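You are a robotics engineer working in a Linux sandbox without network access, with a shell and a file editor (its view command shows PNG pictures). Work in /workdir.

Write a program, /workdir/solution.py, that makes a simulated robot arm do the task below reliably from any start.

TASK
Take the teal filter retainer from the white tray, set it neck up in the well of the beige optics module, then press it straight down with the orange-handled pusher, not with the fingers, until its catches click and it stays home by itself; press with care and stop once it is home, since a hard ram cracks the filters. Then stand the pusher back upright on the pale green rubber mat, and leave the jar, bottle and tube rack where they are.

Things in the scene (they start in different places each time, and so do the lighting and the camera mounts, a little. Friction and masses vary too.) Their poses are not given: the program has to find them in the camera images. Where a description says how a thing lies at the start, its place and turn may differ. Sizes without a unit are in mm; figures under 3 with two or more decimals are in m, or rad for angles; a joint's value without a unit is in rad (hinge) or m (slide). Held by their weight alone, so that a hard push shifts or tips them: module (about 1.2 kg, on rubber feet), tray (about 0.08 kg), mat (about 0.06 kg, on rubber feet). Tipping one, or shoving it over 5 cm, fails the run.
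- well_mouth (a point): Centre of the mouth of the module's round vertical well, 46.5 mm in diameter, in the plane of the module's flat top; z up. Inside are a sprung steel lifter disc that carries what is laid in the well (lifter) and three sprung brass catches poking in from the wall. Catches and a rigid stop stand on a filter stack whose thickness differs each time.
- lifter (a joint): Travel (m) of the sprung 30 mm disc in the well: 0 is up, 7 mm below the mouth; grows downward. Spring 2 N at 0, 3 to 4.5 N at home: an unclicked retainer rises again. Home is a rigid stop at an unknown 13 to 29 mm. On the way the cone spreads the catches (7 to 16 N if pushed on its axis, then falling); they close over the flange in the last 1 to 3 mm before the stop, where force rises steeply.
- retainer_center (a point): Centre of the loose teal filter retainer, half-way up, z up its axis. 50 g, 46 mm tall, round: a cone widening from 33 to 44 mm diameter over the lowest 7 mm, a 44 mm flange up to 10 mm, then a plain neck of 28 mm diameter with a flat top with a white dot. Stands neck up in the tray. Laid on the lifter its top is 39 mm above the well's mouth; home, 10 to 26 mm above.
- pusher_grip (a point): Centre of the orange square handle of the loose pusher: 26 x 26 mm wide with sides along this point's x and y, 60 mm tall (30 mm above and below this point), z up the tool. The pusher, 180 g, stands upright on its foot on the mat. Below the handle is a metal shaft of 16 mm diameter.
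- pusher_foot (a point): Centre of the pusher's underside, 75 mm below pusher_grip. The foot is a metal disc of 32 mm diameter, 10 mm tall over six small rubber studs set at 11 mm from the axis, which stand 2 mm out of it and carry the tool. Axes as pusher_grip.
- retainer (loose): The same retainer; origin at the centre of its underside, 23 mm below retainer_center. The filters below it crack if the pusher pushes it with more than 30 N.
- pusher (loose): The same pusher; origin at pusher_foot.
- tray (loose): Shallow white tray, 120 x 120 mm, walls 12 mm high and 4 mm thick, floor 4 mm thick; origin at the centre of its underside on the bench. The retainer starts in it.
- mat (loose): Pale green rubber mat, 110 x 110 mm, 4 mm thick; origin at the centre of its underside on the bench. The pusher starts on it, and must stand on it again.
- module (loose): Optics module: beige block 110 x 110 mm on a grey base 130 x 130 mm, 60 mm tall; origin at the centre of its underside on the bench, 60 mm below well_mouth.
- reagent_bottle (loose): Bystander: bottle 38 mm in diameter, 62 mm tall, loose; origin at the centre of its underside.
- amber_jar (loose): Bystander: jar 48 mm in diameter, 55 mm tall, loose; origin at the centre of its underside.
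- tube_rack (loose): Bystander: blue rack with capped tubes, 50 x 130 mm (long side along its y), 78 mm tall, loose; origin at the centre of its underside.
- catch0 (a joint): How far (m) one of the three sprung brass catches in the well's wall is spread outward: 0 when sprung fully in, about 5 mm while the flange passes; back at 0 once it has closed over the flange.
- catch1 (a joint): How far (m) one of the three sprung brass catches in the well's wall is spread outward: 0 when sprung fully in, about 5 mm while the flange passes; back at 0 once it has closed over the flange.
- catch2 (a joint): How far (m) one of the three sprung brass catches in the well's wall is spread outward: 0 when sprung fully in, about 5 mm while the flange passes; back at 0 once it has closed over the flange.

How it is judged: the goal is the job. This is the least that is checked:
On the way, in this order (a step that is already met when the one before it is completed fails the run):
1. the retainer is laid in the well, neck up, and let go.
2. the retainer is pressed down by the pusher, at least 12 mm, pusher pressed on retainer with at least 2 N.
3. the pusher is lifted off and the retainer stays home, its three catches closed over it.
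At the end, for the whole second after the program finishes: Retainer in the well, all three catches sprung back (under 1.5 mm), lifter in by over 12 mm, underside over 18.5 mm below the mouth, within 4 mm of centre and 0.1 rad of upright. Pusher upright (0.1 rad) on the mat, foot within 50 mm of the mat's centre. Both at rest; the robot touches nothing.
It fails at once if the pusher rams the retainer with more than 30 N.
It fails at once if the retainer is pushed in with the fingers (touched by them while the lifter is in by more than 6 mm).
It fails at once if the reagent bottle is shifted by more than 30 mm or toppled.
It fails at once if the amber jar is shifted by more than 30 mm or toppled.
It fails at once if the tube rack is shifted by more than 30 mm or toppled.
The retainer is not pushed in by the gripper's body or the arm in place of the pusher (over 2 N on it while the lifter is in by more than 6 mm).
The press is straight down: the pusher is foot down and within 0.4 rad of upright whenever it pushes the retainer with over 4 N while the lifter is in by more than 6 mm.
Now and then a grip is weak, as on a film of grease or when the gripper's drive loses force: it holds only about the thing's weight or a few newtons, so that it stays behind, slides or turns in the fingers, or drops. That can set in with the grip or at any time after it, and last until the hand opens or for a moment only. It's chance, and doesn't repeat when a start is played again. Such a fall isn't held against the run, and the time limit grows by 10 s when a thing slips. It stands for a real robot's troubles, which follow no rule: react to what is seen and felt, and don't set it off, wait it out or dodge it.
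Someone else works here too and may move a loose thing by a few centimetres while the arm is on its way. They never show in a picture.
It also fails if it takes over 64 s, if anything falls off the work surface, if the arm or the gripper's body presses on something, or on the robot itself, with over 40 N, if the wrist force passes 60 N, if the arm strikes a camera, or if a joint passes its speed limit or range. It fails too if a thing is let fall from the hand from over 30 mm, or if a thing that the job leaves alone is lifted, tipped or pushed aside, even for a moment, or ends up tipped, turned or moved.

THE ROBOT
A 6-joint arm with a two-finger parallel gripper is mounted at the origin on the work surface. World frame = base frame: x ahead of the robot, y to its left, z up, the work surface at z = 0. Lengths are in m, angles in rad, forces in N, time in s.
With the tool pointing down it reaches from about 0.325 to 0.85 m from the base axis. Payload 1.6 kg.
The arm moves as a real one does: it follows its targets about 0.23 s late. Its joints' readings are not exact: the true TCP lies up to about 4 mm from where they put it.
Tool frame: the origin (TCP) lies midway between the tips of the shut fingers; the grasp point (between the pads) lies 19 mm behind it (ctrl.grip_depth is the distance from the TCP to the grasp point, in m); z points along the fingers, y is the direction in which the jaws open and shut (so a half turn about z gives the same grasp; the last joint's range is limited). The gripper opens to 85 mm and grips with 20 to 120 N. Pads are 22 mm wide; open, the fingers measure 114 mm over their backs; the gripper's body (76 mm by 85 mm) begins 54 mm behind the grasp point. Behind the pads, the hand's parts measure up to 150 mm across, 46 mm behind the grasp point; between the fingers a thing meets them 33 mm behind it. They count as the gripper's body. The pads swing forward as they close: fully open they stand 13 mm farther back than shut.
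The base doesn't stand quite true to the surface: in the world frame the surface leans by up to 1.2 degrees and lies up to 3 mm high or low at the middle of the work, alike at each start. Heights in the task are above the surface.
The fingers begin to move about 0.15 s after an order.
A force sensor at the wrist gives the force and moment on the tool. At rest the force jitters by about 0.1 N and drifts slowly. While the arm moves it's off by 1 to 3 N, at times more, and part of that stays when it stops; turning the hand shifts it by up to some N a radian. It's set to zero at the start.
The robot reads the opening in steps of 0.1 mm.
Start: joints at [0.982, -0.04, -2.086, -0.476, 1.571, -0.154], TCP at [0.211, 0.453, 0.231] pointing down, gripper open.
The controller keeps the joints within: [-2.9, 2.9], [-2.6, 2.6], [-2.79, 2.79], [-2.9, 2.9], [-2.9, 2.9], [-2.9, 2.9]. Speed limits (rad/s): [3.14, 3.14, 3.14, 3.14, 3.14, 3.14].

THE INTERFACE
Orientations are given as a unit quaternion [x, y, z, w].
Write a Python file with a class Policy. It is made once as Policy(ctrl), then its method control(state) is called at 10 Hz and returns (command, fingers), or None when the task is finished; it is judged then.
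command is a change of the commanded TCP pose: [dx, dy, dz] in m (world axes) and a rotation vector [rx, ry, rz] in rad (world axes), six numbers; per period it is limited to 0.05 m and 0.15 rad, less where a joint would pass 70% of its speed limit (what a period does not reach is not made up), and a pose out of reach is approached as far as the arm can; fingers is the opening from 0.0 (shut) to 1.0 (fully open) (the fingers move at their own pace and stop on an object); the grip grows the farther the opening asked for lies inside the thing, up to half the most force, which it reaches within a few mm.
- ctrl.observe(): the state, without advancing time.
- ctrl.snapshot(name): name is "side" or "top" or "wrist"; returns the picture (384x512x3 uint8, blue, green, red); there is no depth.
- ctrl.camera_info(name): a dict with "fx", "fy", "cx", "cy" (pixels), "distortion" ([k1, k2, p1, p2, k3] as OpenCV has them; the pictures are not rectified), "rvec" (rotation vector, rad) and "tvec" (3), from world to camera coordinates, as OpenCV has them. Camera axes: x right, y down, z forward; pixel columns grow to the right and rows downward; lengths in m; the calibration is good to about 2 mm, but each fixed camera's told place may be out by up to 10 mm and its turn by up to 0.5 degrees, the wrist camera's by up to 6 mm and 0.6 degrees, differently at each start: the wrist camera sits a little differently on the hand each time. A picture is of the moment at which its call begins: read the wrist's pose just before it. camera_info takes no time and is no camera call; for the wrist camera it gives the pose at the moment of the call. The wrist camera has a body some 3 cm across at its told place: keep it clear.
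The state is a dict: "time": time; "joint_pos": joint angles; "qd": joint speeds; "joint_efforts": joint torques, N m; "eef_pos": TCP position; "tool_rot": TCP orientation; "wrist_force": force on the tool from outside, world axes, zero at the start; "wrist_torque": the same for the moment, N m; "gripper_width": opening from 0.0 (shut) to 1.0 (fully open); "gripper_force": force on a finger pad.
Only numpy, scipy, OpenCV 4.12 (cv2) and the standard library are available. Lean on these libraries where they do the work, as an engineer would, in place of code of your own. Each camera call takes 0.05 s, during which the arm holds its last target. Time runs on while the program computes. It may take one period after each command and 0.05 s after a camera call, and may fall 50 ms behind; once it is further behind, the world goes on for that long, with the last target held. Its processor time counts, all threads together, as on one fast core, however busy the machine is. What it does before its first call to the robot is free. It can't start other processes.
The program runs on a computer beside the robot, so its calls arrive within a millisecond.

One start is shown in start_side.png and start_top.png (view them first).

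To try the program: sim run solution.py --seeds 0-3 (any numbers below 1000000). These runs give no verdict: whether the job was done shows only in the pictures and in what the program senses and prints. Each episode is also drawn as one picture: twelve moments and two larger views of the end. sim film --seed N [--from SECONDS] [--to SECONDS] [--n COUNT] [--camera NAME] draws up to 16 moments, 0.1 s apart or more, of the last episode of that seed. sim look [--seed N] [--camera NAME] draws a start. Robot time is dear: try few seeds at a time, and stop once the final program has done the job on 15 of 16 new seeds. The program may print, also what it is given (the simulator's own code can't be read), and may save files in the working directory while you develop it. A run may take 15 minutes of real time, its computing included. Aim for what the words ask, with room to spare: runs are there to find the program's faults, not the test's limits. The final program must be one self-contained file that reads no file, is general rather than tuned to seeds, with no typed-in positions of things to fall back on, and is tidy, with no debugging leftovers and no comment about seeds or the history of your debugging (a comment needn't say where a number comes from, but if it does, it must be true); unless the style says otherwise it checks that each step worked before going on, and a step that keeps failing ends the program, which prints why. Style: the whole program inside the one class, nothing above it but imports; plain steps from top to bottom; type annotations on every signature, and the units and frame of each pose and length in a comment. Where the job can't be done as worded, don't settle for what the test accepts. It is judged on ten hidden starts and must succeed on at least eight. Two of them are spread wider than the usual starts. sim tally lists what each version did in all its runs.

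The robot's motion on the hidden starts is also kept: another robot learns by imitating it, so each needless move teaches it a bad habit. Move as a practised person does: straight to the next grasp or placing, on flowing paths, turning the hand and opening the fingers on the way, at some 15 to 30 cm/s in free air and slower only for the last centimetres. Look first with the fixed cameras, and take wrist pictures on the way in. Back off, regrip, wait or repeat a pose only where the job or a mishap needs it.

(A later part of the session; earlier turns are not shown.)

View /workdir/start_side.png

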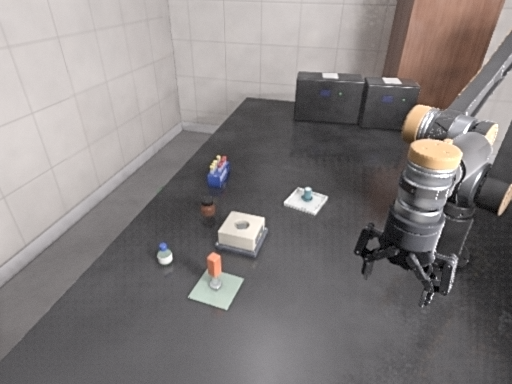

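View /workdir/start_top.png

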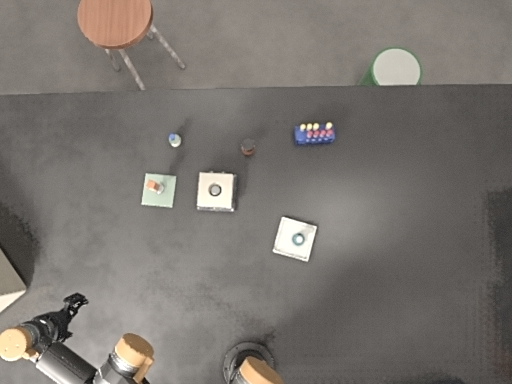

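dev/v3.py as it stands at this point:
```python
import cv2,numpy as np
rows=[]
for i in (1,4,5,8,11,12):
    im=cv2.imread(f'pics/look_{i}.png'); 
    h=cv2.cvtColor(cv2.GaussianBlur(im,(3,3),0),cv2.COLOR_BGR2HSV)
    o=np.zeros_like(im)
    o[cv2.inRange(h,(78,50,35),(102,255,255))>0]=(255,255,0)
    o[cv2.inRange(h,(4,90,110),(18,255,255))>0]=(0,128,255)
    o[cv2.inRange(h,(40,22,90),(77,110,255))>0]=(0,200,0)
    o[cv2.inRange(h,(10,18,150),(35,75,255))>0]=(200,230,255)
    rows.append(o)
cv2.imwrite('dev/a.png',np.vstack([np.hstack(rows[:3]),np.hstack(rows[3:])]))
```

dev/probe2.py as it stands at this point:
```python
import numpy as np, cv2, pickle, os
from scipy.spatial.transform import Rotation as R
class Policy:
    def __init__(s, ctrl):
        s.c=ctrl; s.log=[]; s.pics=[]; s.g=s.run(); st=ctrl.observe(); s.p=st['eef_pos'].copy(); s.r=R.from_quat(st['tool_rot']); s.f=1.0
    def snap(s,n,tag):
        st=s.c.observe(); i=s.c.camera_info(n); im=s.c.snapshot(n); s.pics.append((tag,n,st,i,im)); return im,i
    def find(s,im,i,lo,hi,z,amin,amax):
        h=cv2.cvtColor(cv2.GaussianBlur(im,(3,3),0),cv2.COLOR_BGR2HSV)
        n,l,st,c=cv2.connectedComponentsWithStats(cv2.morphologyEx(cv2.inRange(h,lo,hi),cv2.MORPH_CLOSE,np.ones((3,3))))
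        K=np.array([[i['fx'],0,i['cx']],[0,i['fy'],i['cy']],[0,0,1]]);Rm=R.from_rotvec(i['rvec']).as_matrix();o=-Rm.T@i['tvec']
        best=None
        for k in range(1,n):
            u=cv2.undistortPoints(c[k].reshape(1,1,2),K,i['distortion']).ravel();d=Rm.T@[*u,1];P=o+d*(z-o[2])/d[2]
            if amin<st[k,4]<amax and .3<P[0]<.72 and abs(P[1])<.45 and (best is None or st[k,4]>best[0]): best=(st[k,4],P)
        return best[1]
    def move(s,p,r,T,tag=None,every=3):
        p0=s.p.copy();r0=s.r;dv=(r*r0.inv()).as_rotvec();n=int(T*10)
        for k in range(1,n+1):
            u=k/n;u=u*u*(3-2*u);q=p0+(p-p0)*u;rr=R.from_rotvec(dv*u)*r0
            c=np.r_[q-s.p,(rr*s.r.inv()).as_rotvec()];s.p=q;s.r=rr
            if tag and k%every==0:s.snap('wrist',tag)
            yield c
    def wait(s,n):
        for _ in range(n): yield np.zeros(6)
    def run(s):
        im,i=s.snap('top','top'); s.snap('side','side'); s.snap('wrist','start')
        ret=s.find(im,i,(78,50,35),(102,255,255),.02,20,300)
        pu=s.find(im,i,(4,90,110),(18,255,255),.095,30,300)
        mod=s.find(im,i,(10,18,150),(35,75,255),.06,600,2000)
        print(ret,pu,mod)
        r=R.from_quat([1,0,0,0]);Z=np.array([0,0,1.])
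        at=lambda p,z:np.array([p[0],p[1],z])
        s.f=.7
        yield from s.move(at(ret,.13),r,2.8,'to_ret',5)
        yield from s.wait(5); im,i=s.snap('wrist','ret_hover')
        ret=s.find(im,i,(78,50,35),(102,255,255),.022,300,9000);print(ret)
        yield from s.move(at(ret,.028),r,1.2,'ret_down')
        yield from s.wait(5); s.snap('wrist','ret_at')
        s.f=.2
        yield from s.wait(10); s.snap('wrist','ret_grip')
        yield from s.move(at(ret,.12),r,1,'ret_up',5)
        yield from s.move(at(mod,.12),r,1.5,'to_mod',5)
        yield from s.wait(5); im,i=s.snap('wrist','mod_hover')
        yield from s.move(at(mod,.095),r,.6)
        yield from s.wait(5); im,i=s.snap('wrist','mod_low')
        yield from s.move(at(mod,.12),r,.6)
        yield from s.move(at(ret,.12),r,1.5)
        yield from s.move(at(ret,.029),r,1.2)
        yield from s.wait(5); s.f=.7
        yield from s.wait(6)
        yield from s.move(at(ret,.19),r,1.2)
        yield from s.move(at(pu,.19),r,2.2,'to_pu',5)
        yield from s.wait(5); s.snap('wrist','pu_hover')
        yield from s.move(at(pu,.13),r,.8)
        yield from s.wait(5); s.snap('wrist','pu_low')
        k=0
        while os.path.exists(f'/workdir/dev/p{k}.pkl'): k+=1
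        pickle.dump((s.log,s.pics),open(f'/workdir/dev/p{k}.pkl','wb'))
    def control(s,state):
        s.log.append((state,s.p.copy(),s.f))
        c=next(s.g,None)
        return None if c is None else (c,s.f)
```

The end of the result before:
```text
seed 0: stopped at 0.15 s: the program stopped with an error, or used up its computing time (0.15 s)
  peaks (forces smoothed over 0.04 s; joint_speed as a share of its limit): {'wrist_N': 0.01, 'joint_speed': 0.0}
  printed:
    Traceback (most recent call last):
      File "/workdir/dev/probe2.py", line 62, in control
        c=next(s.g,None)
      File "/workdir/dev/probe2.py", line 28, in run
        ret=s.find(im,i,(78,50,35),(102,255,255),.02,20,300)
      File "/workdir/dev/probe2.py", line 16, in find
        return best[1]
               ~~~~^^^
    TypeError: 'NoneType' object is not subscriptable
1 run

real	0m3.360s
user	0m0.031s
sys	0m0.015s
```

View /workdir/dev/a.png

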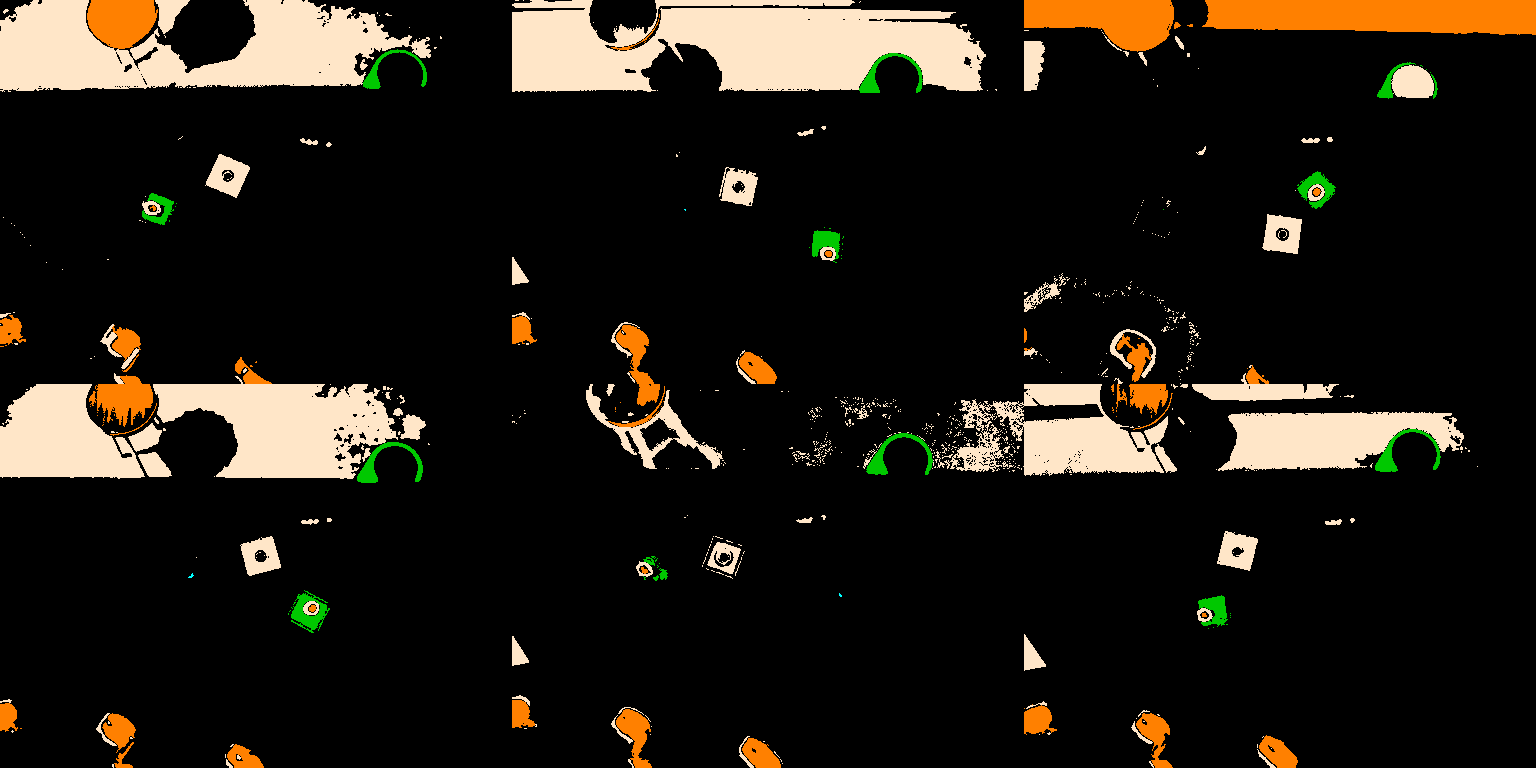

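```bash
cd /workdir; cat > dev/v3.py <<'E'
import cv2,numpy as np,pickle
ims=[pickle.load(open(f'dev/start{i}.pkl','rb'))['top'] for i in (0,1)]+[cv2.imread(f'pics/look_{i}.png') for i in range(1,13)]
out=[]
for im in ims:
    f=cv2.GaussianBlur(im.astype(np.float32),(0,0),1.5)[110:280,90:400]
    B,G,Rr=cv2.split(f)
    med=np.median(f.reshape(-1,3),0)
    f=f*med.mean()/med;B,G,Rr=cv2.split(f)
    teal=np.minimum(G,B)-Rr - np.maximum(0,B-G); org=np.minimum(Rr-G,2*(G-B)); green=G-np.maximum(B,Rr); beige=np.minimum(Rr,G)-B
    s=''
    for m in (teal,org,green):
        _,mx,_,l=cv2.minMaxLoc(m); m2=m.copy(); cv2.circle(m2,l,25,0,-1); s+=f' {mx:5.1f} {l} 2nd {m2.max():5.1f} |'
    print(med.round(),s)
    out.append(np.hstack([np.clip(m*k,0,255) for m,k in((teal,10),(org,5),(green,10),(beige,8))]))
cv2.imwrite('dev/a.png',np.vstack([out[i] for i in (0,1,2,5,6,9,12)]))
E
python3 dev/v3.py
```

View /workdir/dev/a.png

```text
[104. 106. 108.]   19.3 (221, 99) 2nd  12.2 |  42.3 (44, 111) 2nd  10.4 |  14.1 (62, 123) 2nd  13.7 |
[112. 115. 118.]   25.0 (216, 80) 2nd  10.9 |  53.3 (41, 89) 2nd  10.4 |  13.9 (41, 98) 2nd  13.0 |
[ 99. 102. 106.]   18.2 (218, 82) 2nd   8.6 |  41.3 (61, 98) 2nd  12.8 |  13.9 (55, 104) 2nd  13.5 |
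[112. 115. 117.]   22.5 (212, 71) 2nd   8.2 |  44.8 (71, 85) 2nd  14.3 |  14.1 (75, 78) 2nd  13.3 |
[105. 108. 110.]   18.7 (207, 115) 2nd  15.3 |  52.3 (84, 124) 2nd  14.2 |  14.2 (95, 138) 2nd  11.0 |
[108. 111. 114.]   18.8 (82, 98) 2nd   6.5 |  56.2 (226, 143) 2nd  10.9 |  14.3 (217, 128) 2nd  12.5 |
[101. 105. 108.]   17.7 (46, 104) 2nd  11.6 |  58.1 (202, 82) 2nd  11.8 |  12.4 (200, 73) 2nd   7.8 |
[114. 116. 119.]   18.2 (201, 101) 2nd  12.7 |  32.3 (39, 122) 2nd  13.7 |  14.7 (40, 114) 2nd   6.5 |
[106. 110. 113.]   23.7 (45, 79) 2nd  11.3 |  52.4 (232, 127) 2nd  14.1 |  13.5 (221, 118) 2nd  12.4 |
[103. 106. 109.]   19.0 (99, 82) 2nd   8.5 |  59.9 (222, 114) 2nd  17.5 |  13.7 (215, 107) 2nd  12.8 |
[112. 116. 119.]   15.4 (198, 85) 2nd   7.8 |  46.6 (85, 129) 2nd  11.7 |  13.4 (80, 122) 2nd   9.3 |
[105. 109. 112.]   19.3 (46, 115) 2nd  13.1 |  56.4 (265, 110) 2nd   9.3 |  13.5 (248, 108) 2nd  11.9 |
[108. 110. 113.]   23.1 (238, 100) 2nd  14.2 |  45.7 (41, 75) 2nd   9.6 |  15.5 (47, 68) 2nd  11.2 |
[107. 110. 113.]   17.5 (219, 76) 2nd   8.5 |  49.4 (90, 120) 2nd  16.2 |  13.7 (88, 112) 2nd  12.0 |
[ WARN:0@0.163] global loadsave.cpp:1063 imwrite_ Unsupported depth image for selected encoder is fallbacked to CV_8U.
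```

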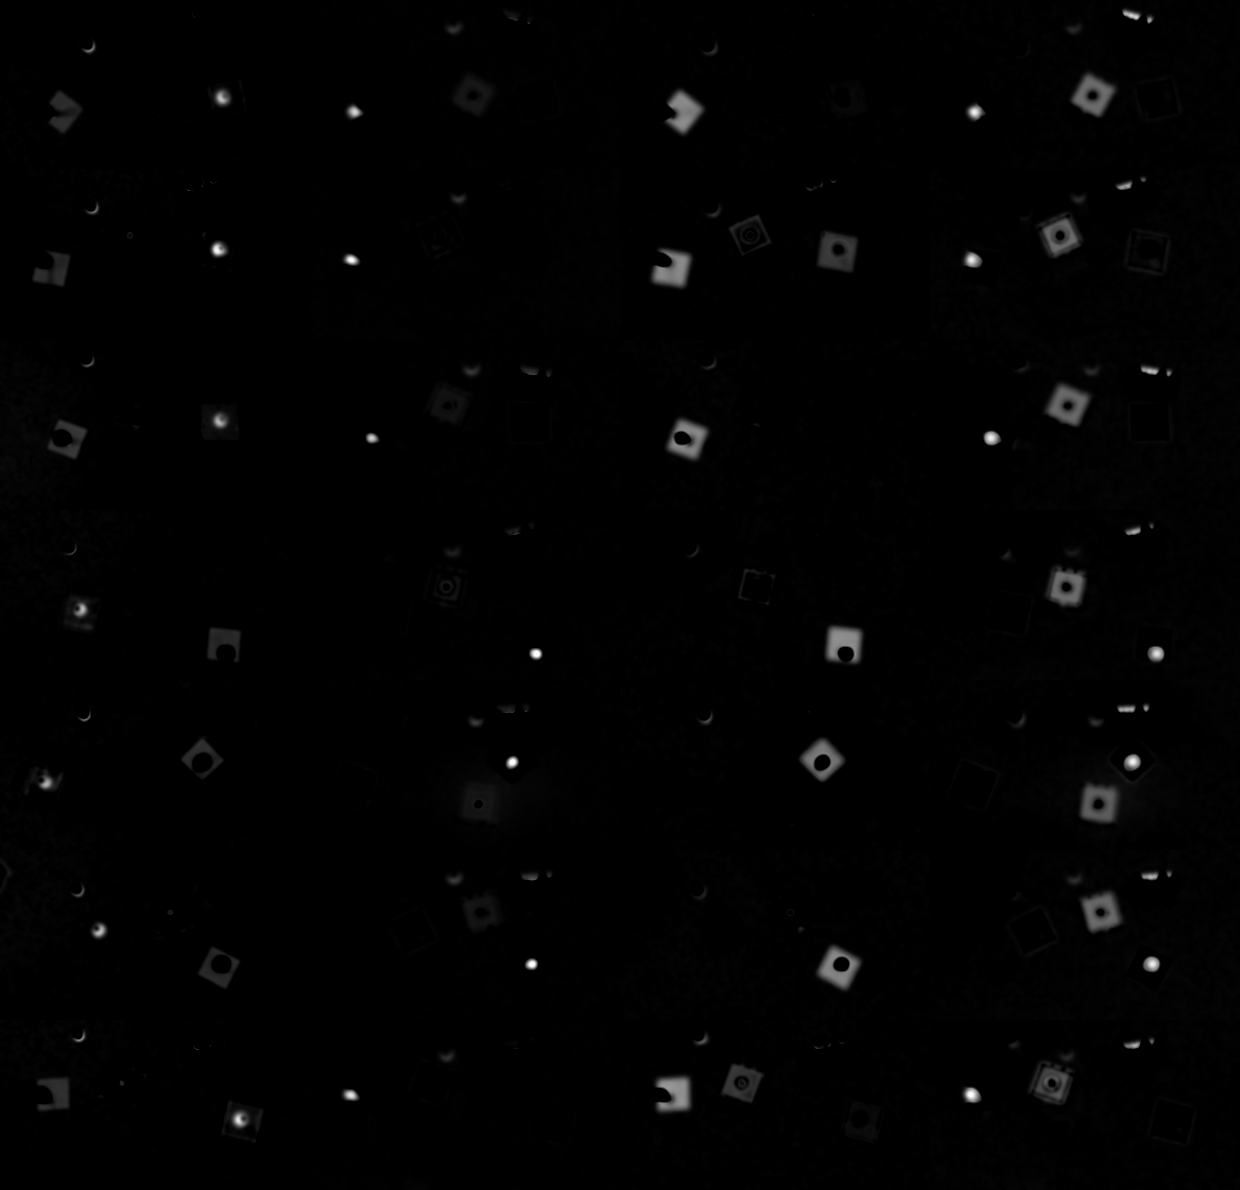

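```bash
cd /workdir; python3 - <<'E'
s=open('dev/probe2.py').read()
a=s.index("    def find(");b=s.index("    def move(")
s=s[:a]+'''    def find(s,im,i,kind,z,sig):
        f=im.astype(np.float32);med=np.median(f.reshape(-1,3),0);B,G,Rr=cv2.split(cv2.GaussianBlur(f*(med.mean()/med),(0,0),1.5))
        m={'t':np.minimum(G,B)-Rr - np.maximum(0,B-G),'o':np.minimum(Rr-G,2*(G-B)),'b':np.minimum(np.minimum(Rr,G)-B,15)}[kind]
        m=cv2.GaussianBlur(np.maximum(m,0),(0,0),sig)
        if sig<12: m[:110]=0;m[280:]=0;m[:,:90]=0
        c=np.array(cv2.minMaxLoc(m)[3],float)
        K=np.array([[i['fx'],0,i['cx']],[0,i['fy'],i['cy']],[0,0,1]]);Rm=R.from_rotvec(i['rvec']).as_matrix();o=-Rm.T@i['tvec']
        u=cv2.undistortPoints(c.reshape(1,1,2),K,i['distortion']).ravel();d=Rm.T@[*u,1];return o+d*(z-o[2])/d[2]
'''+s[b:]
s=s.replace("(78,50,35),(102,255,255),.02,20,300","'t',.02,3").replace("(4,90,110),(18,255,255),.095,30,300","'o',.095,2").replace("(10,18,150),(35,75,255),.06,600,2000","'b',.06,11").replace("(78,50,35),(102,255,255),.022,300,9000","'t',.018,20")
open('dev/probe2.py','w').write(s)
E
time sim run dev/probe2.py --seeds 0
cat > dev/sheet.py <<'E'
import pickle,sys,cv2,numpy as np
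log,pics=pickle.load(open(sys.argv[1],'rb'))[:2]
sel=[int(a) for a in sys.argv[2:]] or range(len(pics))
L=[]
for k in sel:
    tag,n,st,i,im=pics[k];im=im.copy();cv2.putText(im,f"{k} {tag} {st['time']:.1f} z{st['eef_pos'][2]:.3f}",(5,20),0,.6,(0,255,255),2);L.append(im)
c=4 if len(L)>9 else 3
while len(L)%c:L.append(L[0]*0)
cv2.imwrite('dev/a.png',np.vstack([np.hstack(L[i:i+c]) for i in range(0,len(L),c)]))
E
python3 dev/sheet.py dev/p0.pkl
```

View /workdir/dev/a.png

```text
seed 0: ran (22.4 s)
  peaks (forces smoothed over 0.04 s; joint_speed as a share of its limit): {'wrist_N': 4.56, 'joint_speed': 0.33}
  printed:
    [ 0.52816159 -0.25204402  0.02      ] [0.47227857 0.33469225 0.095     ] [ 0.53209249 -0.05170854  0.06      ]
    [ 0.53660129 -0.25526089  0.018     ]
seed 0 drawn, picture: /workdir/pics/film_4_0.png
1 run

real	0m47.488s
user	0m0.037s
sys	0m0.028s
```

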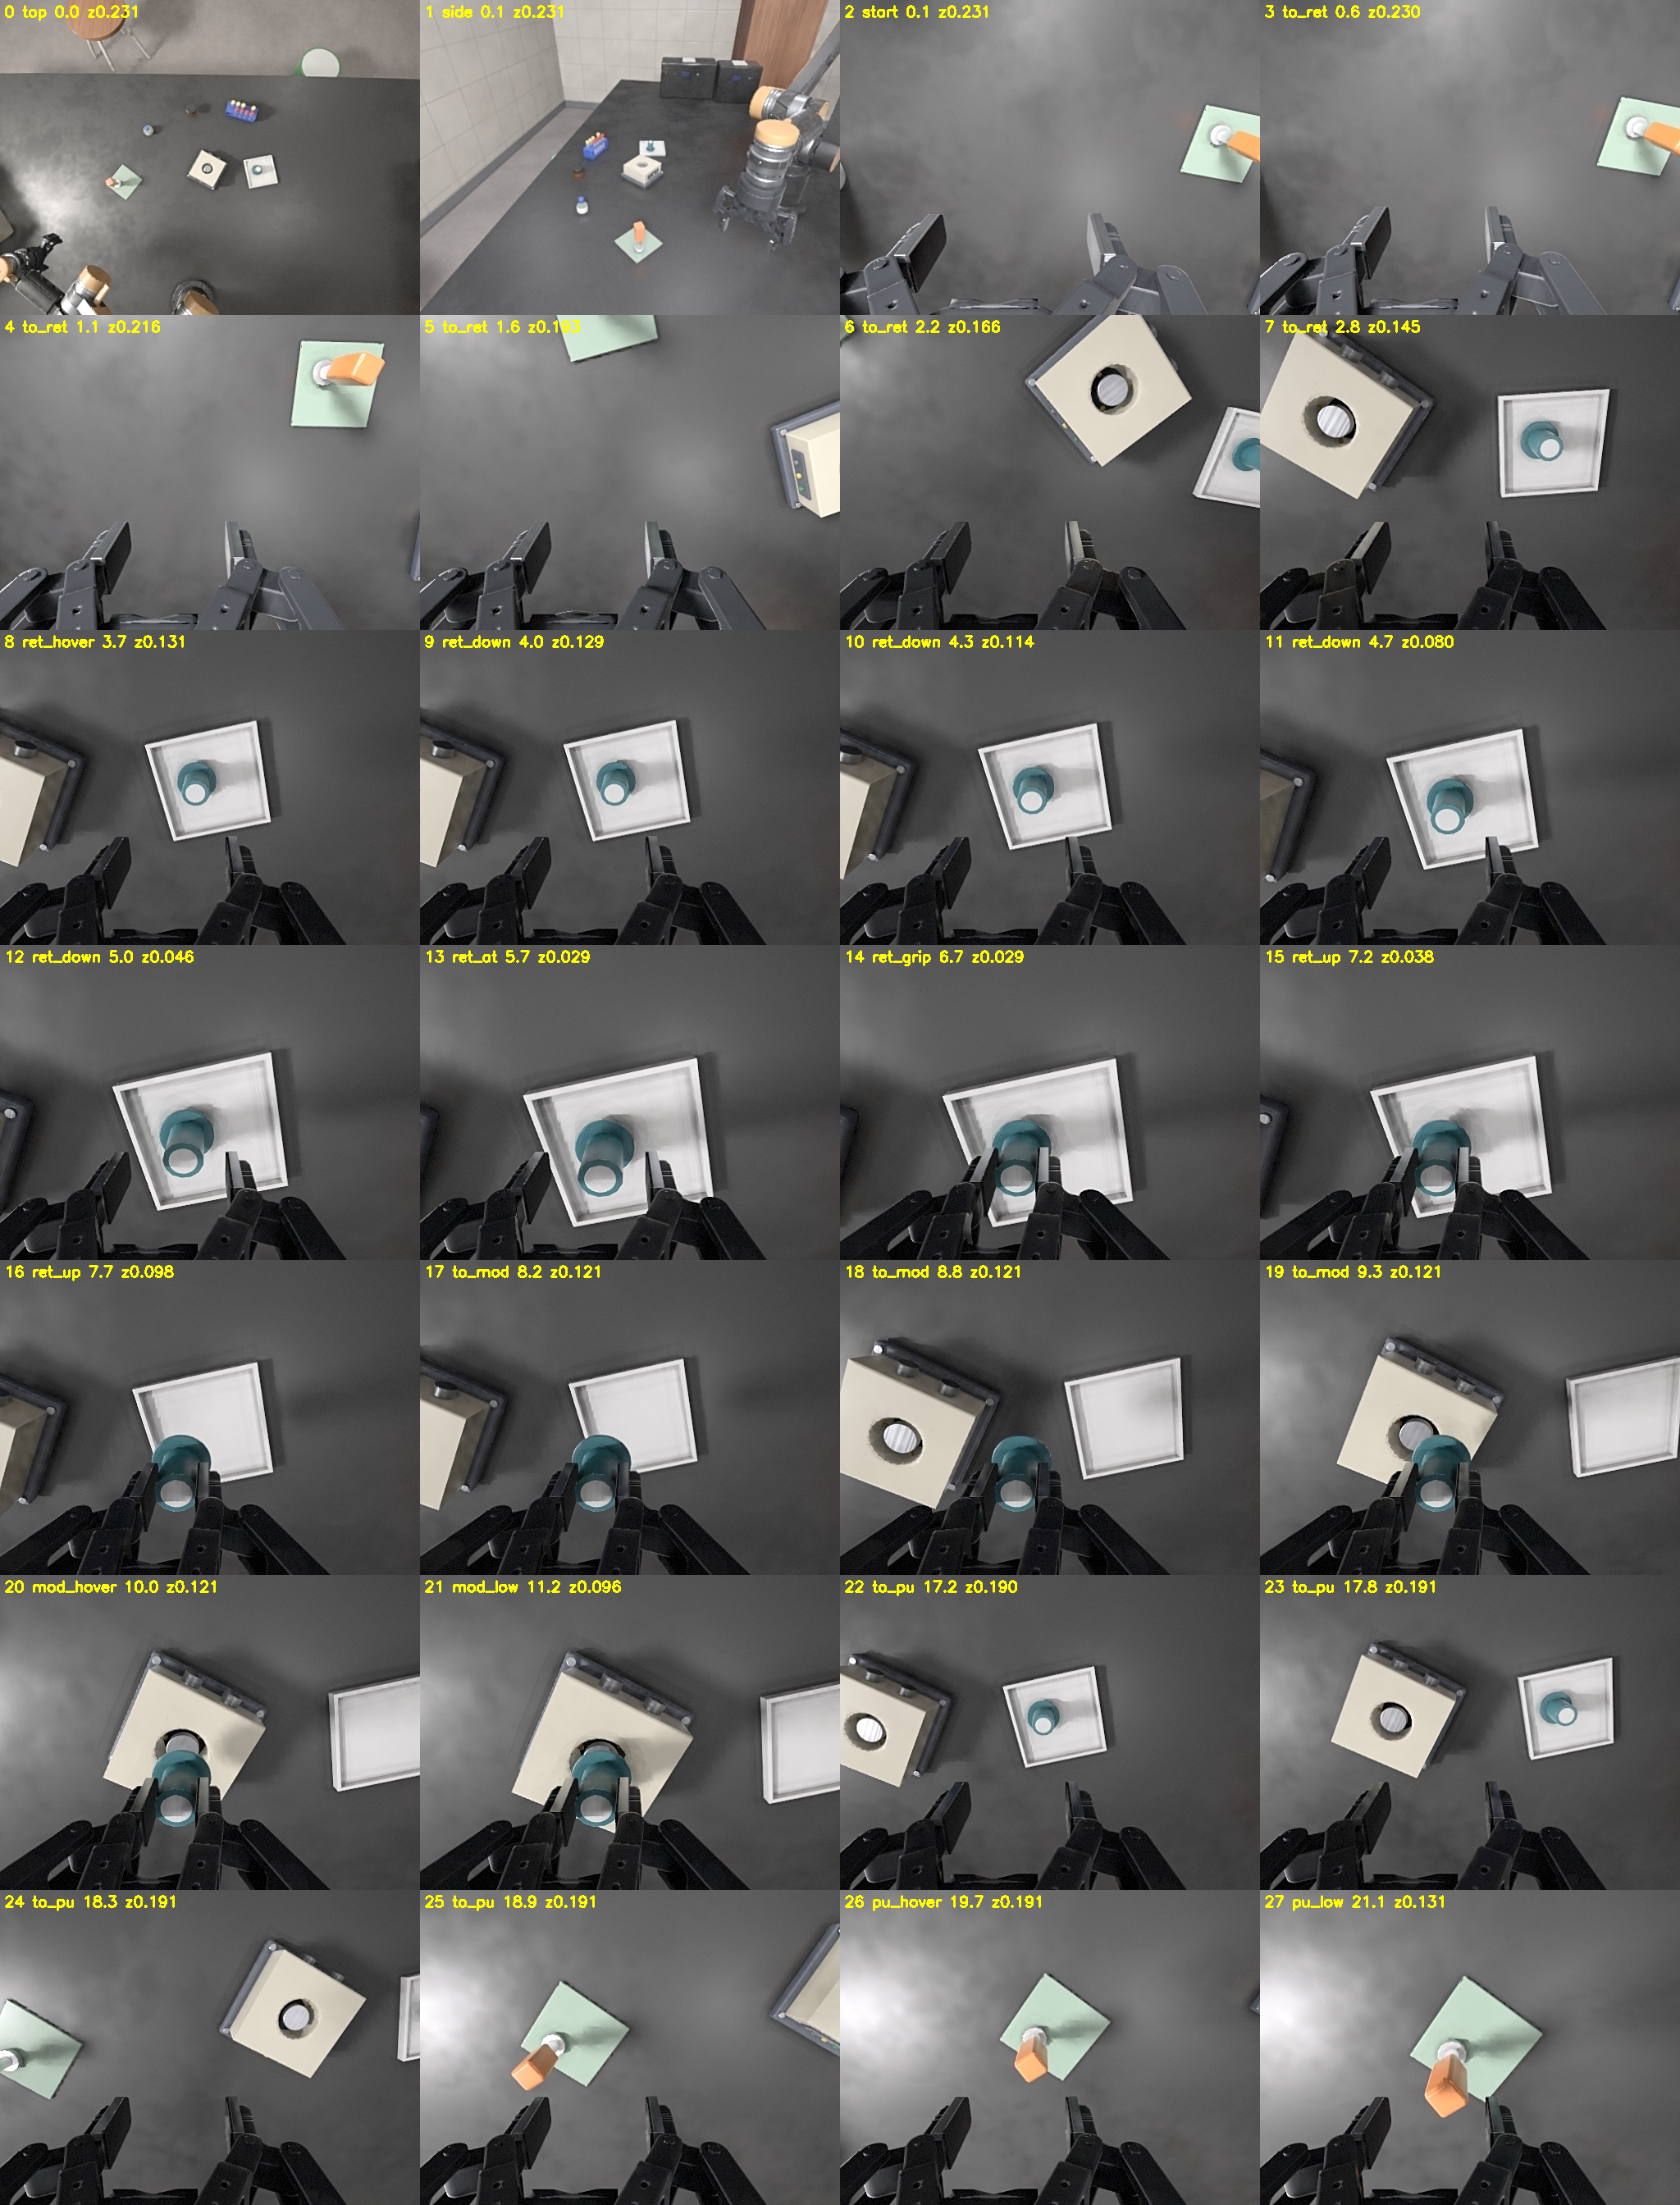

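```bash
cd /workdir; cat > dev/v4.py <<'E'
import pickle,cv2,numpy as np
log,pics=pickle.load(open('dev/p0.pkl','rb'))
def crop(k,x,y): return cv2.resize(pics[k][4][y-65:y+65,x-65:x+65],None,fx=4,fy=4,interpolation=cv2.INTER_CUBIC)
L=[crop(8,240,185),crop(13,222,260),crop(18,222,260),crop(18,80,215),crop(20,222,240),crop(23,162,175),crop(25,145,205),crop(26,235,195),crop(27,230,228)]
cv2.imwrite('dev/a.png',np.vstack([np.hstack(L[i:i+3]) for i in (0,3,6)]))
np.set_printoptions(precision=4,suppress=True,linewidth=200)
for st,p,f in log[:105]: print(f"{st['time']:.2f}",p,(st['eef_pos']-p)*1000//.1/10,st['wrist_force'].round(2),st['wrist_torque'].round(2),f,round(st['gripper_width']*85,1),round(st['gripper_force'],1))
E
python3 dev/v4.py
```

View /workdir/dev/a.png

```text
0.00 [0.2108 0.4528 0.2308] [0. 0. 0.] [0. 0. 0.] [-0. -0.  0.] 1.0 85.0 0.0
0.25 [0.212  0.4502 0.2304] [-1.2  2.6  0.4] [-0.09 -0.25 -0.12] [0. 0. 0.] 0.7 85.0 0.0
0.35 [0.2154 0.4425 0.2293] [-4.3 10.1  2.5] [-1.26  1.61  0.57] [0.08 0.11 0.  ] 0.7 79.5 0.0
0.45 [0.2209 0.4303 0.2276] [-8.4 18.9  4. ] [-0.02  0.4   0.3 ] [ 0.02  0.02 -0.  ] 0.7 66.0 0.0
0.55 [0.2284 0.4138 0.2252] [-12.9  27.7   4.8] [-0.35  0.73 -0.82] [0.04 0.01 0.  ] 0.7 59.5 0.0
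0.70 [0.2375 0.3934 0.2223] [-13.2  30.9   5.2] [-0.57  0.3  -0.05] [ 0.02 -0.    0.  ] 0.7 59.5 0.0
0.80 [0.2483 0.3696 0.2189] [-17.8  41.1   6.6] [ 0.05  0.56 -0.31] [ 0.01 -0.03 -0.  ] 0.7 59.5 0.0
0.90 [0.2604 0.3427 0.215 ] [-22.   50.2   8. ] [-0.03  0.04 -0.18] [ 0.03 -0.01 -0.01] 0.7 59.5 0.0
1.00 [0.2737 0.3131 0.2108] [-24.8  57.5   9.2] [ 0.69  0.49 -0.77] [ 0.02 -0.   -0.  ] 0.7 59.5 0.0
1.10 [0.2881 0.2812 0.2062] [-27.   63.7  10.2] [ 1.11  0.19 -0.41] [ 0.01 -0.03 -0.01] 0.7 59.5 0.0
1.25 [0.3033 0.2473 0.2014] [-23.2  57.    9.3] [ 1.34 -0.42  0.09] [-0.02 -0.05 -0.01] 0.7 59.5 0.0
1.35 [0.3193 0.2119 0.1963] [-28.2  67.5  10.6] [ 1.58  0.19 -1.38] [-0.03 -0.07 -0.01] 0.7 59.5 0.0
1.45 [0.3357 0.1754 0.1911] [-30.6  74.2  11.5] [ 1.91 -1.49 -0.23] [-0.01 -0.06 -0.01] 0.7 59.5 0.0
1.55 [0.3525 0.1381 0.1858] [-31.9  78.5  12. ] [2.47 0.11 0.11] [-0.01 -0.08 -0.02] 0.7 59.5 0.0
1.65 [0.3695 0.1004 0.1804] [-32.5  81.2  12.3] [3.68 0.22 0.13] [-0.02 -0.13 -0.02] 0.7 59.5 0.0
1.80 [0.3864 0.0627 0.175 ] [-26.8  67.6  11.2] [ 2.9  -1.36 -0.43] [-0.07 -0.12 -0.02] 0.7 59.5 0.0
1.90 [0.4032 0.0254 0.1697] [-30.6  75.9  12.1] [3.89 3.67 0.53] [ 0.42 -0.08 -0.04] 0.7 59.5 0.0
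2.00 [ 0.4197 -0.0112  0.1644] [-33.1  79.2  11.3] [ 3.91 -2.13 -0.05] [-0.05 -0.12 -0.04] 0.7 59.5 0.0
2.10 [ 0.4356 -0.0465  0.1594] [-33.1  79.9  11.7] [ 4.14 -2.49  0.7 ] [-0.09 -0.14 -0.03] 0.7 59.5 0.0
2.20 [ 0.4509 -0.0804  0.1545] [-32.3  78.4  11.9] [ 3.27 -3.02 -0.07] [-0.08 -0.14 -0.04] 0.7 59.5 0.0
2.35 [ 0.4652 -0.1123  0.15  ] [-26.3  61.    9.8] [ 5.25 -3.67 -0.55] [-0.14 -0.18 -0.05] 0.7 59.5 0.0
2.45 [ 0.4786 -0.1419  0.1457] [-27.5  64.   10.2] [ 4.9  -2.88 -0.44] [-0.13 -0.17 -0.05] 0.7 59.5 0.0
2.55 [ 0.4907 -0.1688  0.1419] [-26.9  63.   10.2] [ 5.48 -4.12 -0.21] [-0.14 -0.19 -0.06] 0.7 59.5 0.0
2.65 [ 0.5014 -0.1926  0.1385] [-25.1  58.8   9.8] [ 6.03 -4.5  -0.24] [-0.16 -0.19 -0.06] 0.7 59.5 0.0
2.75 [ 0.5106 -0.213   0.1356] [-22.7  52.7   8.9] [ 6.32 -4.04 -1.05] [-0.18 -0.21 -0.06] 0.7 59.5 0.0
2.90 [ 0.518  -0.2295  0.1332] [-17.   34.9   6.5] [ 6.45 -5.91  0.03] [-0.18 -0.21 -0.06] 0.7 59.5 0.0
3.00 [ 0.5235 -0.2418  0.1315] [-14.6  31.5   6.1] [ 5.74 -6.83  0.21] [-0.19 -0.22 -0.07] 0.7 59.5 0.0
3.10 [ 0.527  -0.2494  0.1304] [-11.4  25.3   5.1] [ 6.77 -4.83  0.21] [-0.21 -0.21 -0.07] 0.7 59.5 0.0
3.20 [ 0.5282 -0.252   0.13  ] [-7.4 16.3  3.6] [ 5.87 -6.22 -0.22] [-0.21 -0.21 -0.07] 0.7 59.5 0.0
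3.30 [ 0.5282 -0.252   0.13  ] [-4.2  7.8  2.2] [ 6.27 -6.11 -0.66] [-0.22 -0.21 -0.07] 0.7 59.5 0.0
3.40 [ 0.5282 -0.252   0.13  ] [-2.8  2.8  1.3] [ 5.87 -6.    0.07] [-0.2  -0.21 -0.06] 0.7 59.5 0.0
3.50 [ 0.5282 -0.252   0.13  ] [-1.4  1.6  0.9] [ 5.98 -5.38 -0.11] [-0.19 -0.2  -0.07] 0.7 59.5 0.0
3.60 [ 0.5282 -0.252   0.13  ] [0.  2.5 0.7] [ 5.83 -5.95 -0.61] [-0.22 -0.21 -0.07] 0.7 59.5 0.0
3.70 [ 0.5282 -0.252   0.13  ] [0.2 2.1 0.6] [ 6.05 -5.75 -0.39] [-0.19 -0.2  -0.07] 0.7 59.5 0.0
3.85 [ 0.5283 -0.2521  0.128 ] [-0.1  1.5  2.4] [ 6.05 -5.95 -0.01] [-0.2  -0.21 -0.08] 0.7 59.5 0.0
3.95 [ 0.5288 -0.2523  0.1224] [-0.7  1.4  6.9] [ 5.83 -5.5  -0.29] [-0.19 -0.19 -0.07] 0.7 59.5 0.0
4.10 [ 0.5295 -0.2525  0.1141] [-0.2  0.6 12.4] [ 6.24 -6.08  0.35] [-0.2  -0.21 -0.07] 0.7 59.5 0.0
4.20 [ 0.5303 -0.2529  0.1036] [-0.8  0.7 18. ] [ 6.4  -5.95  0.76] [-0.19 -0.21 -0.07] 0.7 59.5 0.0
4.30 [ 0.5313 -0.2533  0.0916] [-1.5  0.8 22.1] [ 6.44 -5.94  0.14] [-0.19 -0.21 -0.08] 0.7 59.5 0.0
4.45 [ 0.5324 -0.2537  0.079 ] [-1.9  0.8 21. ] [ 6.5  -5.57 -0.41] [-0.2  -0.21 -0.08] 0.7 59.5 0.0
4.55 [ 0.5334 -0.2541  0.0664] [-2.1  0.6 24.5] [ 6.66 -5.09 -0.21] [-0.2  -0.21 -0.07] 0.7 59.5 0.0
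4.65 [ 0.5344 -0.2544  0.0544] [-2.3  0.6 25.4] [ 6.6  -5.8  -0.28] [-0.2  -0.21 -0.07] 0.7 59.5 0.0
4.80 [ 0.5353 -0.2548  0.0439] [-2.1  0.6 20. ] [ 5.93 -5.85 -0.53] [-0.19 -0.2  -0.07] 0.7 59.5 0.0
4.90 [ 0.536  -0.255   0.0356] [-1.8  0.6 19.5] [ 6.45 -6.01  0.05] [-0.2  -0.21 -0.07] 0.7 59.5 0.0
5.00 [ 0.5364 -0.2552  0.03  ] [-1.6  0.8 16.1] [ 6.34 -6.09 -0.16] [-0.19 -0.2  -0.07] 0.7 59.5 0.0
5.15 [ 0.5366 -0.2553  0.028 ] [-1.4  1.1  7.6] [ 5.15 -6.12 -0.68] [-0.2  -0.2  -0.07] 0.7 59.5 0.0
5.25 [ 0.5366 -0.2553  0.028 ] [-1.3  1.2  3.6] [ 5.97 -6.73 -0.2 ] [-0.2  -0.2  -0.06] 0.7 59.5 0.0
5.35 [ 0.5366 -0.2553  0.028 ] [-1.1  1.1  1.6] [ 6.3  -5.32  0.2 ] [-0.19 -0.21 -0.07] 0.7 59.5 0.0
5.45 [ 0.5366 -0.2553  0.028 ] [-0.7  0.9  1. ] [ 6.08 -5.89  0.12] [-0.2  -0.21 -0.07] 0.7 59.5 0.0
5.55 [ 0.5366 -0.2553  0.028 ] [-0.5  0.7  0.7] [ 6.28 -5.97  0.3 ] [-0.2  -0.22 -0.08] 0.7 59.5 0.0
5.65 [ 0.5366 -0.2553  0.028 ] [-0.3  0.7  0.6] [ 5.88 -5.73  0.08] [-0.2  -0.21 -0.07] 0.7 59.5 0.0
5.80 [ 0.5366 -0.2553  0.028 ] [-0.3  0.6  0.5] [ 6.1  -5.78 -0.25] [-0.2  -0.21 -0.07] 0.2 59.5 0.0
5.90 [ 0.5366 -0.2553  0.028 ] [-0.3  0.6  0.5] [ 6.19 -5.87 -0.12] [-0.2  -0.21 -0.08] 0.2 53.7 0.0
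6.00 [ 0.5366 -0.2553  0.028 ] [-0.3  0.6  0.5] [ 6.54 -5.85 -0.03] [-0.2  -0.21 -0.08] 0.2 38.9 0.0
6.10 [ 0.5366 -0.2553  0.028 ] [-0.1  0.1  0.9] [ 7.14 -5.7   1.67] [-0.24 -0.28 -0.07] 0.2 25.4 59.4
6.20 [ 0.5366 -0.2553  0.028 ] [0.  0.1 0.9] [ 6.21 -5.55  1.71] [-0.18 -0.18 -0.07] 0.2 25.4 58.8
6.30 [ 0.5366 -0.2553  0.028 ] [0.  0.1 0.9] [ 6.04 -5.69  1.61] [-0.18 -0.18 -0.07] 0.2 25.4 58.8
6.40 [ 0.5366 -0.2553  0.028 ] [0.  0.1 0.9] [ 6.03 -5.86  1.54] [-0.19 -0.17 -0.07] 0.2 25.4 58.8
6.50 [ 0.5366 -0.2553  0.028 ] [0.  0.1 0.9] [ 6.29 -5.47  1.63] [-0.19 -0.17 -0.07] 0.2 25.4 58.8
6.60 [ 0.5366 -0.2553  0.028 ] [0.  0.1 0.9] [ 6.18 -5.8   1.7 ] [-0.2  -0.17 -0.07] 0.2 25.4 58.8
6.70 [ 0.5366 -0.2553  0.028 ] [0.  0.1 0.9] [ 6.04 -6.16  1.74] [-0.32 -0.14 -0.07] 0.2 25.4 58.8
6.85 [ 0.5366 -0.2553  0.0306] [ 0.1  0.2 -1.7] [ 5.89 -6.38  3.31] [-0.35 -0.09 -0.06] 0.2 25.4 58.9
6.95 [ 0.5366 -0.2553  0.0376] [-0.2  0.4 -8.7] [ 6.09 -6.11  1.14] [-0.3  -0.25 -0.07] 0.2 25.4 58.8
7.05 [ 0.5366 -0.2553  0.0479] [ -0.3   1.7 -16.4] [ 6.15 -6.1  -0.7 ] [-0.2  -0.21 -0.07] 0.2 25.3 58.9
7.15 [ 0.5366 -0.2553  0.0604] [ -0.5   1.8 -22.1] [ 6.35 -5.56 -0.32] [-0.2  -0.21 -0.07] 0.2 25.3 58.9
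7.30 [ 0.5366 -0.2553  0.074 ] [ -0.2   1.2 -21.7] [ 6.25 -6.24 -1.05] [-0.21 -0.22 -0.07] 0.2 25.3 58.9
7.40 [ 0.5366 -0.2553  0.0876] [ -0.2   1.  -25.6] [ 6.09 -5.76 -0.25] [-0.2  -0.21 -0.08] 0.2 25.3 58.9
7.50 [ 0.5366 -0.2553  0.1001] [  0.    0.9 -26.3] [ 6.25 -5.55 -0.35] [-0.19 -0.22 -0.08] 0.2 25.3 58.9
7.60 [ 0.5366 -0.2553  0.1104] [  0.1   0.8 -24.4] [ 6.4  -5.68 -0.98] [-0.2  -0.23 -0.07] 0.2 25.3 58.9
7.70 [ 0.5366 -0.2553  0.1174] [  0.2   0.8 -19.7] [ 6.12 -5.49 -0.98] [-0.19 -0.21 -0.07] 0.2 25.3 58.9
7.85 [ 0.5366 -0.2553  0.12  ] [ 0.1  0.7 -9.2] [ 6.61 -5.78 -0.14] [-0.19 -0.23 -0.07] 0.2 25.3 58.9
7.95 [ 0.5365 -0.2527  0.12  ] [-0.1 -1.8 -4.5] [ 5.93 -5.76 -0.34] [-0.21 -0.21 -0.07] 0.2 25.3 58.9
8.05 [ 0.5364 -0.2454  0.12  ] [ 0.  -8.2 -1.8] [ 6.26 -5.45 -1.16] [-0.2  -0.21 -0.07] 0.2 25.3 58.9
8.15 [ 0.5361 -0.2341  0.12  ] [  1.1 -16.5   0.6] [ 5.99 -6.42 -0.17] [-0.23 -0.23 -0.08] 0.2 25.3 58.9
8.25 [ 0.5358 -0.2196  0.12  ] [  0.3 -24.3   0.5] [ 6.2  -6.79 -0.39] [-0.22 -0.21 -0.07] 0.2 25.3 58.9
8.40 [ 0.5354 -0.2025  0.12  ] [  0.4 -25.5   0.4] [ 6.05 -6.3  -0.04] [-0.21 -0.21 -0.07] 0.2 25.3 59.0
8.50 [ 0.535  -0.1836  0.12  ] [  1.  -32.    0.5] [ 6.43 -5.74 -0.64] [-0.21 -0.22 -0.07] 0.2 25.3 59.0
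8.60 [ 0.5346 -0.1636  0.12  ] [  0.9 -37.7   0.5] [ 6.55 -6.95 -0.99] [-0.24 -0.22 -0.08] 0.2 25.3 59.0
8.70 [ 0.5341 -0.1433  0.12  ] [  0.8 -41.2   0.5] [ 6.05 -6.78 -0.16] [-0.22 -0.2  -0.08] 0.2 25.3 59.0
8.80 [ 0.5337 -0.1234  0.12  ] [  1.2 -41.6   0.5] [ 6.76 -5.85 -1.01] [-0.2  -0.22 -0.08] 0.2 25.3 59.0
8.95 [ 0.5333 -0.1045  0.12  ] [  1.4 -32.5   0.5] [ 4.76 -6.66 -0.9 ] [-0.21 -0.21 -0.07] 0.2 25.3 59.0
9.05 [ 0.5329 -0.0874  0.12  ] [  1.3 -34.    0.5] [ 5.38 -6.66 -0.51] [-0.21 -0.2  -0.08] 0.2 25.3 59.0
9.15 [ 0.5326 -0.0729  0.12  ] [  1.1 -32.5   0.5] [ 6.65 -5.69 -0.2 ] [-0.18 -0.21 -0.08] 0.2 25.3 59.0
9.25 [ 0.5323 -0.0616  0.12  ] [  0.9 -28.2   0.5] [ 6.29 -5.82 -0.3 ] [-0.19 -0.22 -0.07] 0.2 25.3 59.0
9.35 [ 0.5321 -0.0543  0.12  ] [  0.7 -21.8   0.5] [ 6.83 -5.68 -0.96] [-0.18 -0.22 -0.07] 0.2 25.3 59.0
9.50 [ 0.5321 -0.0517  0.12  ] [ 0.2 -9.9  0.5] [ 5.92 -5.41 -0.8 ] [-0.17 -0.22 -0.08] 0.2 25.3 59.0
9.60 [ 0.5321 -0.0517  0.12  ] [ 0.  -4.6  0.5] [ 6.56 -6.11  0.09] [-0.18 -0.21 -0.07] 0.2 25.3 59.0
9.70 [ 0.5321 -0.0517  0.12  ] [-0.1 -1.8  0.5] [ 6.23 -6.13 -0.59] [-0.2  -0.22 -0.07] 0.2 25.3 59.0
9.80 [ 0.5321 -0.0517  0.12  ] [-0.2 -0.5  0.5] [ 6.26 -5.88 -0.62] [-0.2  -0.21 -0.08] 0.2 25.3 59.0
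9.90 [ 0.5321 -0.0517  0.12  ] [-0.2  0.   0.5] [ 6.07 -5.88 -0.4 ] [-0.2  -0.21 -0.07] 0.2 25.3 59.0
10.00 [ 0.5321 -0.0517  0.12  ] [-0.2  0.3  0.5] [ 6.27 -6.33 -0.28] [-0.2  -0.21 -0.07] 0.2 25.3 59.0
10.15 [ 0.5321 -0.0517  0.1181] [-0.2  0.5  2.3] [ 6.27 -6.   -0.36] [-0.2  -0.22 -0.08] 0.2 25.3 59.0
10.25 [ 0.5321 -0.0517  0.1135] [0.1 0.5 7.1] [ 5.79 -6.05  0.24] [-0.2  -0.21 -0.07] 0.2 25.3 59.0
10.35 [ 0.5321 -0.0517  0.1075] [ 0.2  0.5 11.1] [ 6.09 -6.39 -0.35] [-0.19 -0.21 -0.07] 0.2 25.3 59.0
10.45 [ 0.5321 -0.0517  0.1015] [ 0.1  0.5 12.6] [ 6.04 -5.16 -0.78] [-0.18 -0.21 -0.07] 0.2 25.3 59.0
10.55 [ 0.5321 -0.0517  0.0969] [-0.1  0.6 11.7] [ 6.41 -5.73 -0.09] [-0.19 -0.2  -0.07] 0.2 25.3 59.0
10.65 [ 0.5321 -0.0517  0.095 ] [-0.2  0.6  8.3] [ 6.61 -6.14 -0.15] [-0.2  -0.22 -0.08] 0.2 25.3 59.0
10.75 [ 0.5321 -0.0517  0.095 ] [-0.3  0.6  4.4] [ 5.69 -5.94 -0.38] [-0.19 -0.2  -0.07] 0.2 25.3 59.0
10.85 [ 0.5321 -0.0517  0.095 ] [-0.3  0.6  2.3] [ 5.95 -5.75 -0.55] [-0.19 -0.21 -0.07] 0.2 25.3 59.0
10.95 [ 0.5321 -0.0517  0.095 ] [-0.2  0.6  1.3] [ 6.29 -5.7  -0.68] [-0.19 -0.21 -0.08] 0.2 25.3 59.0
11.05 [ 0.5321 -0.0517  0.095 ] [-0.2  0.6  0.9] [ 6.38 -5.66 -0.68] [-0.2  -0.21 -0.07] 0.2 25.3 59.0
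11.15 [ 0.5321 -0.0517  0.095 ] [-0.2  0.6  0.7] [ 6.06 -5.77 -1.02] [-0.2  -0.21 -0.07] 0.2 25.3 59.0
11.30 [ 0.5321 -0.0517  0.0969] [-0.2  0.6 -1.3] [ 6.04 -5.87 -0.67] [-0.2  -0.21 -0.07] 0.2 25.3 59.0
11.40 [ 0.5321 -0.0517  0.1015] [-0.4  0.6 -6. ] [ 6.   -6.09 -0.74] [-0.2  -0.21 -0.07] 0.2 25.3 59.0
11.50 [ 0.5321 -0.0517  0.1075] [ -1.4   0.9 -10.8] [ 5.87 -5.67 -1.76] [-0.19 -0.2  -0.07] 0.2 25.3 59.0
```

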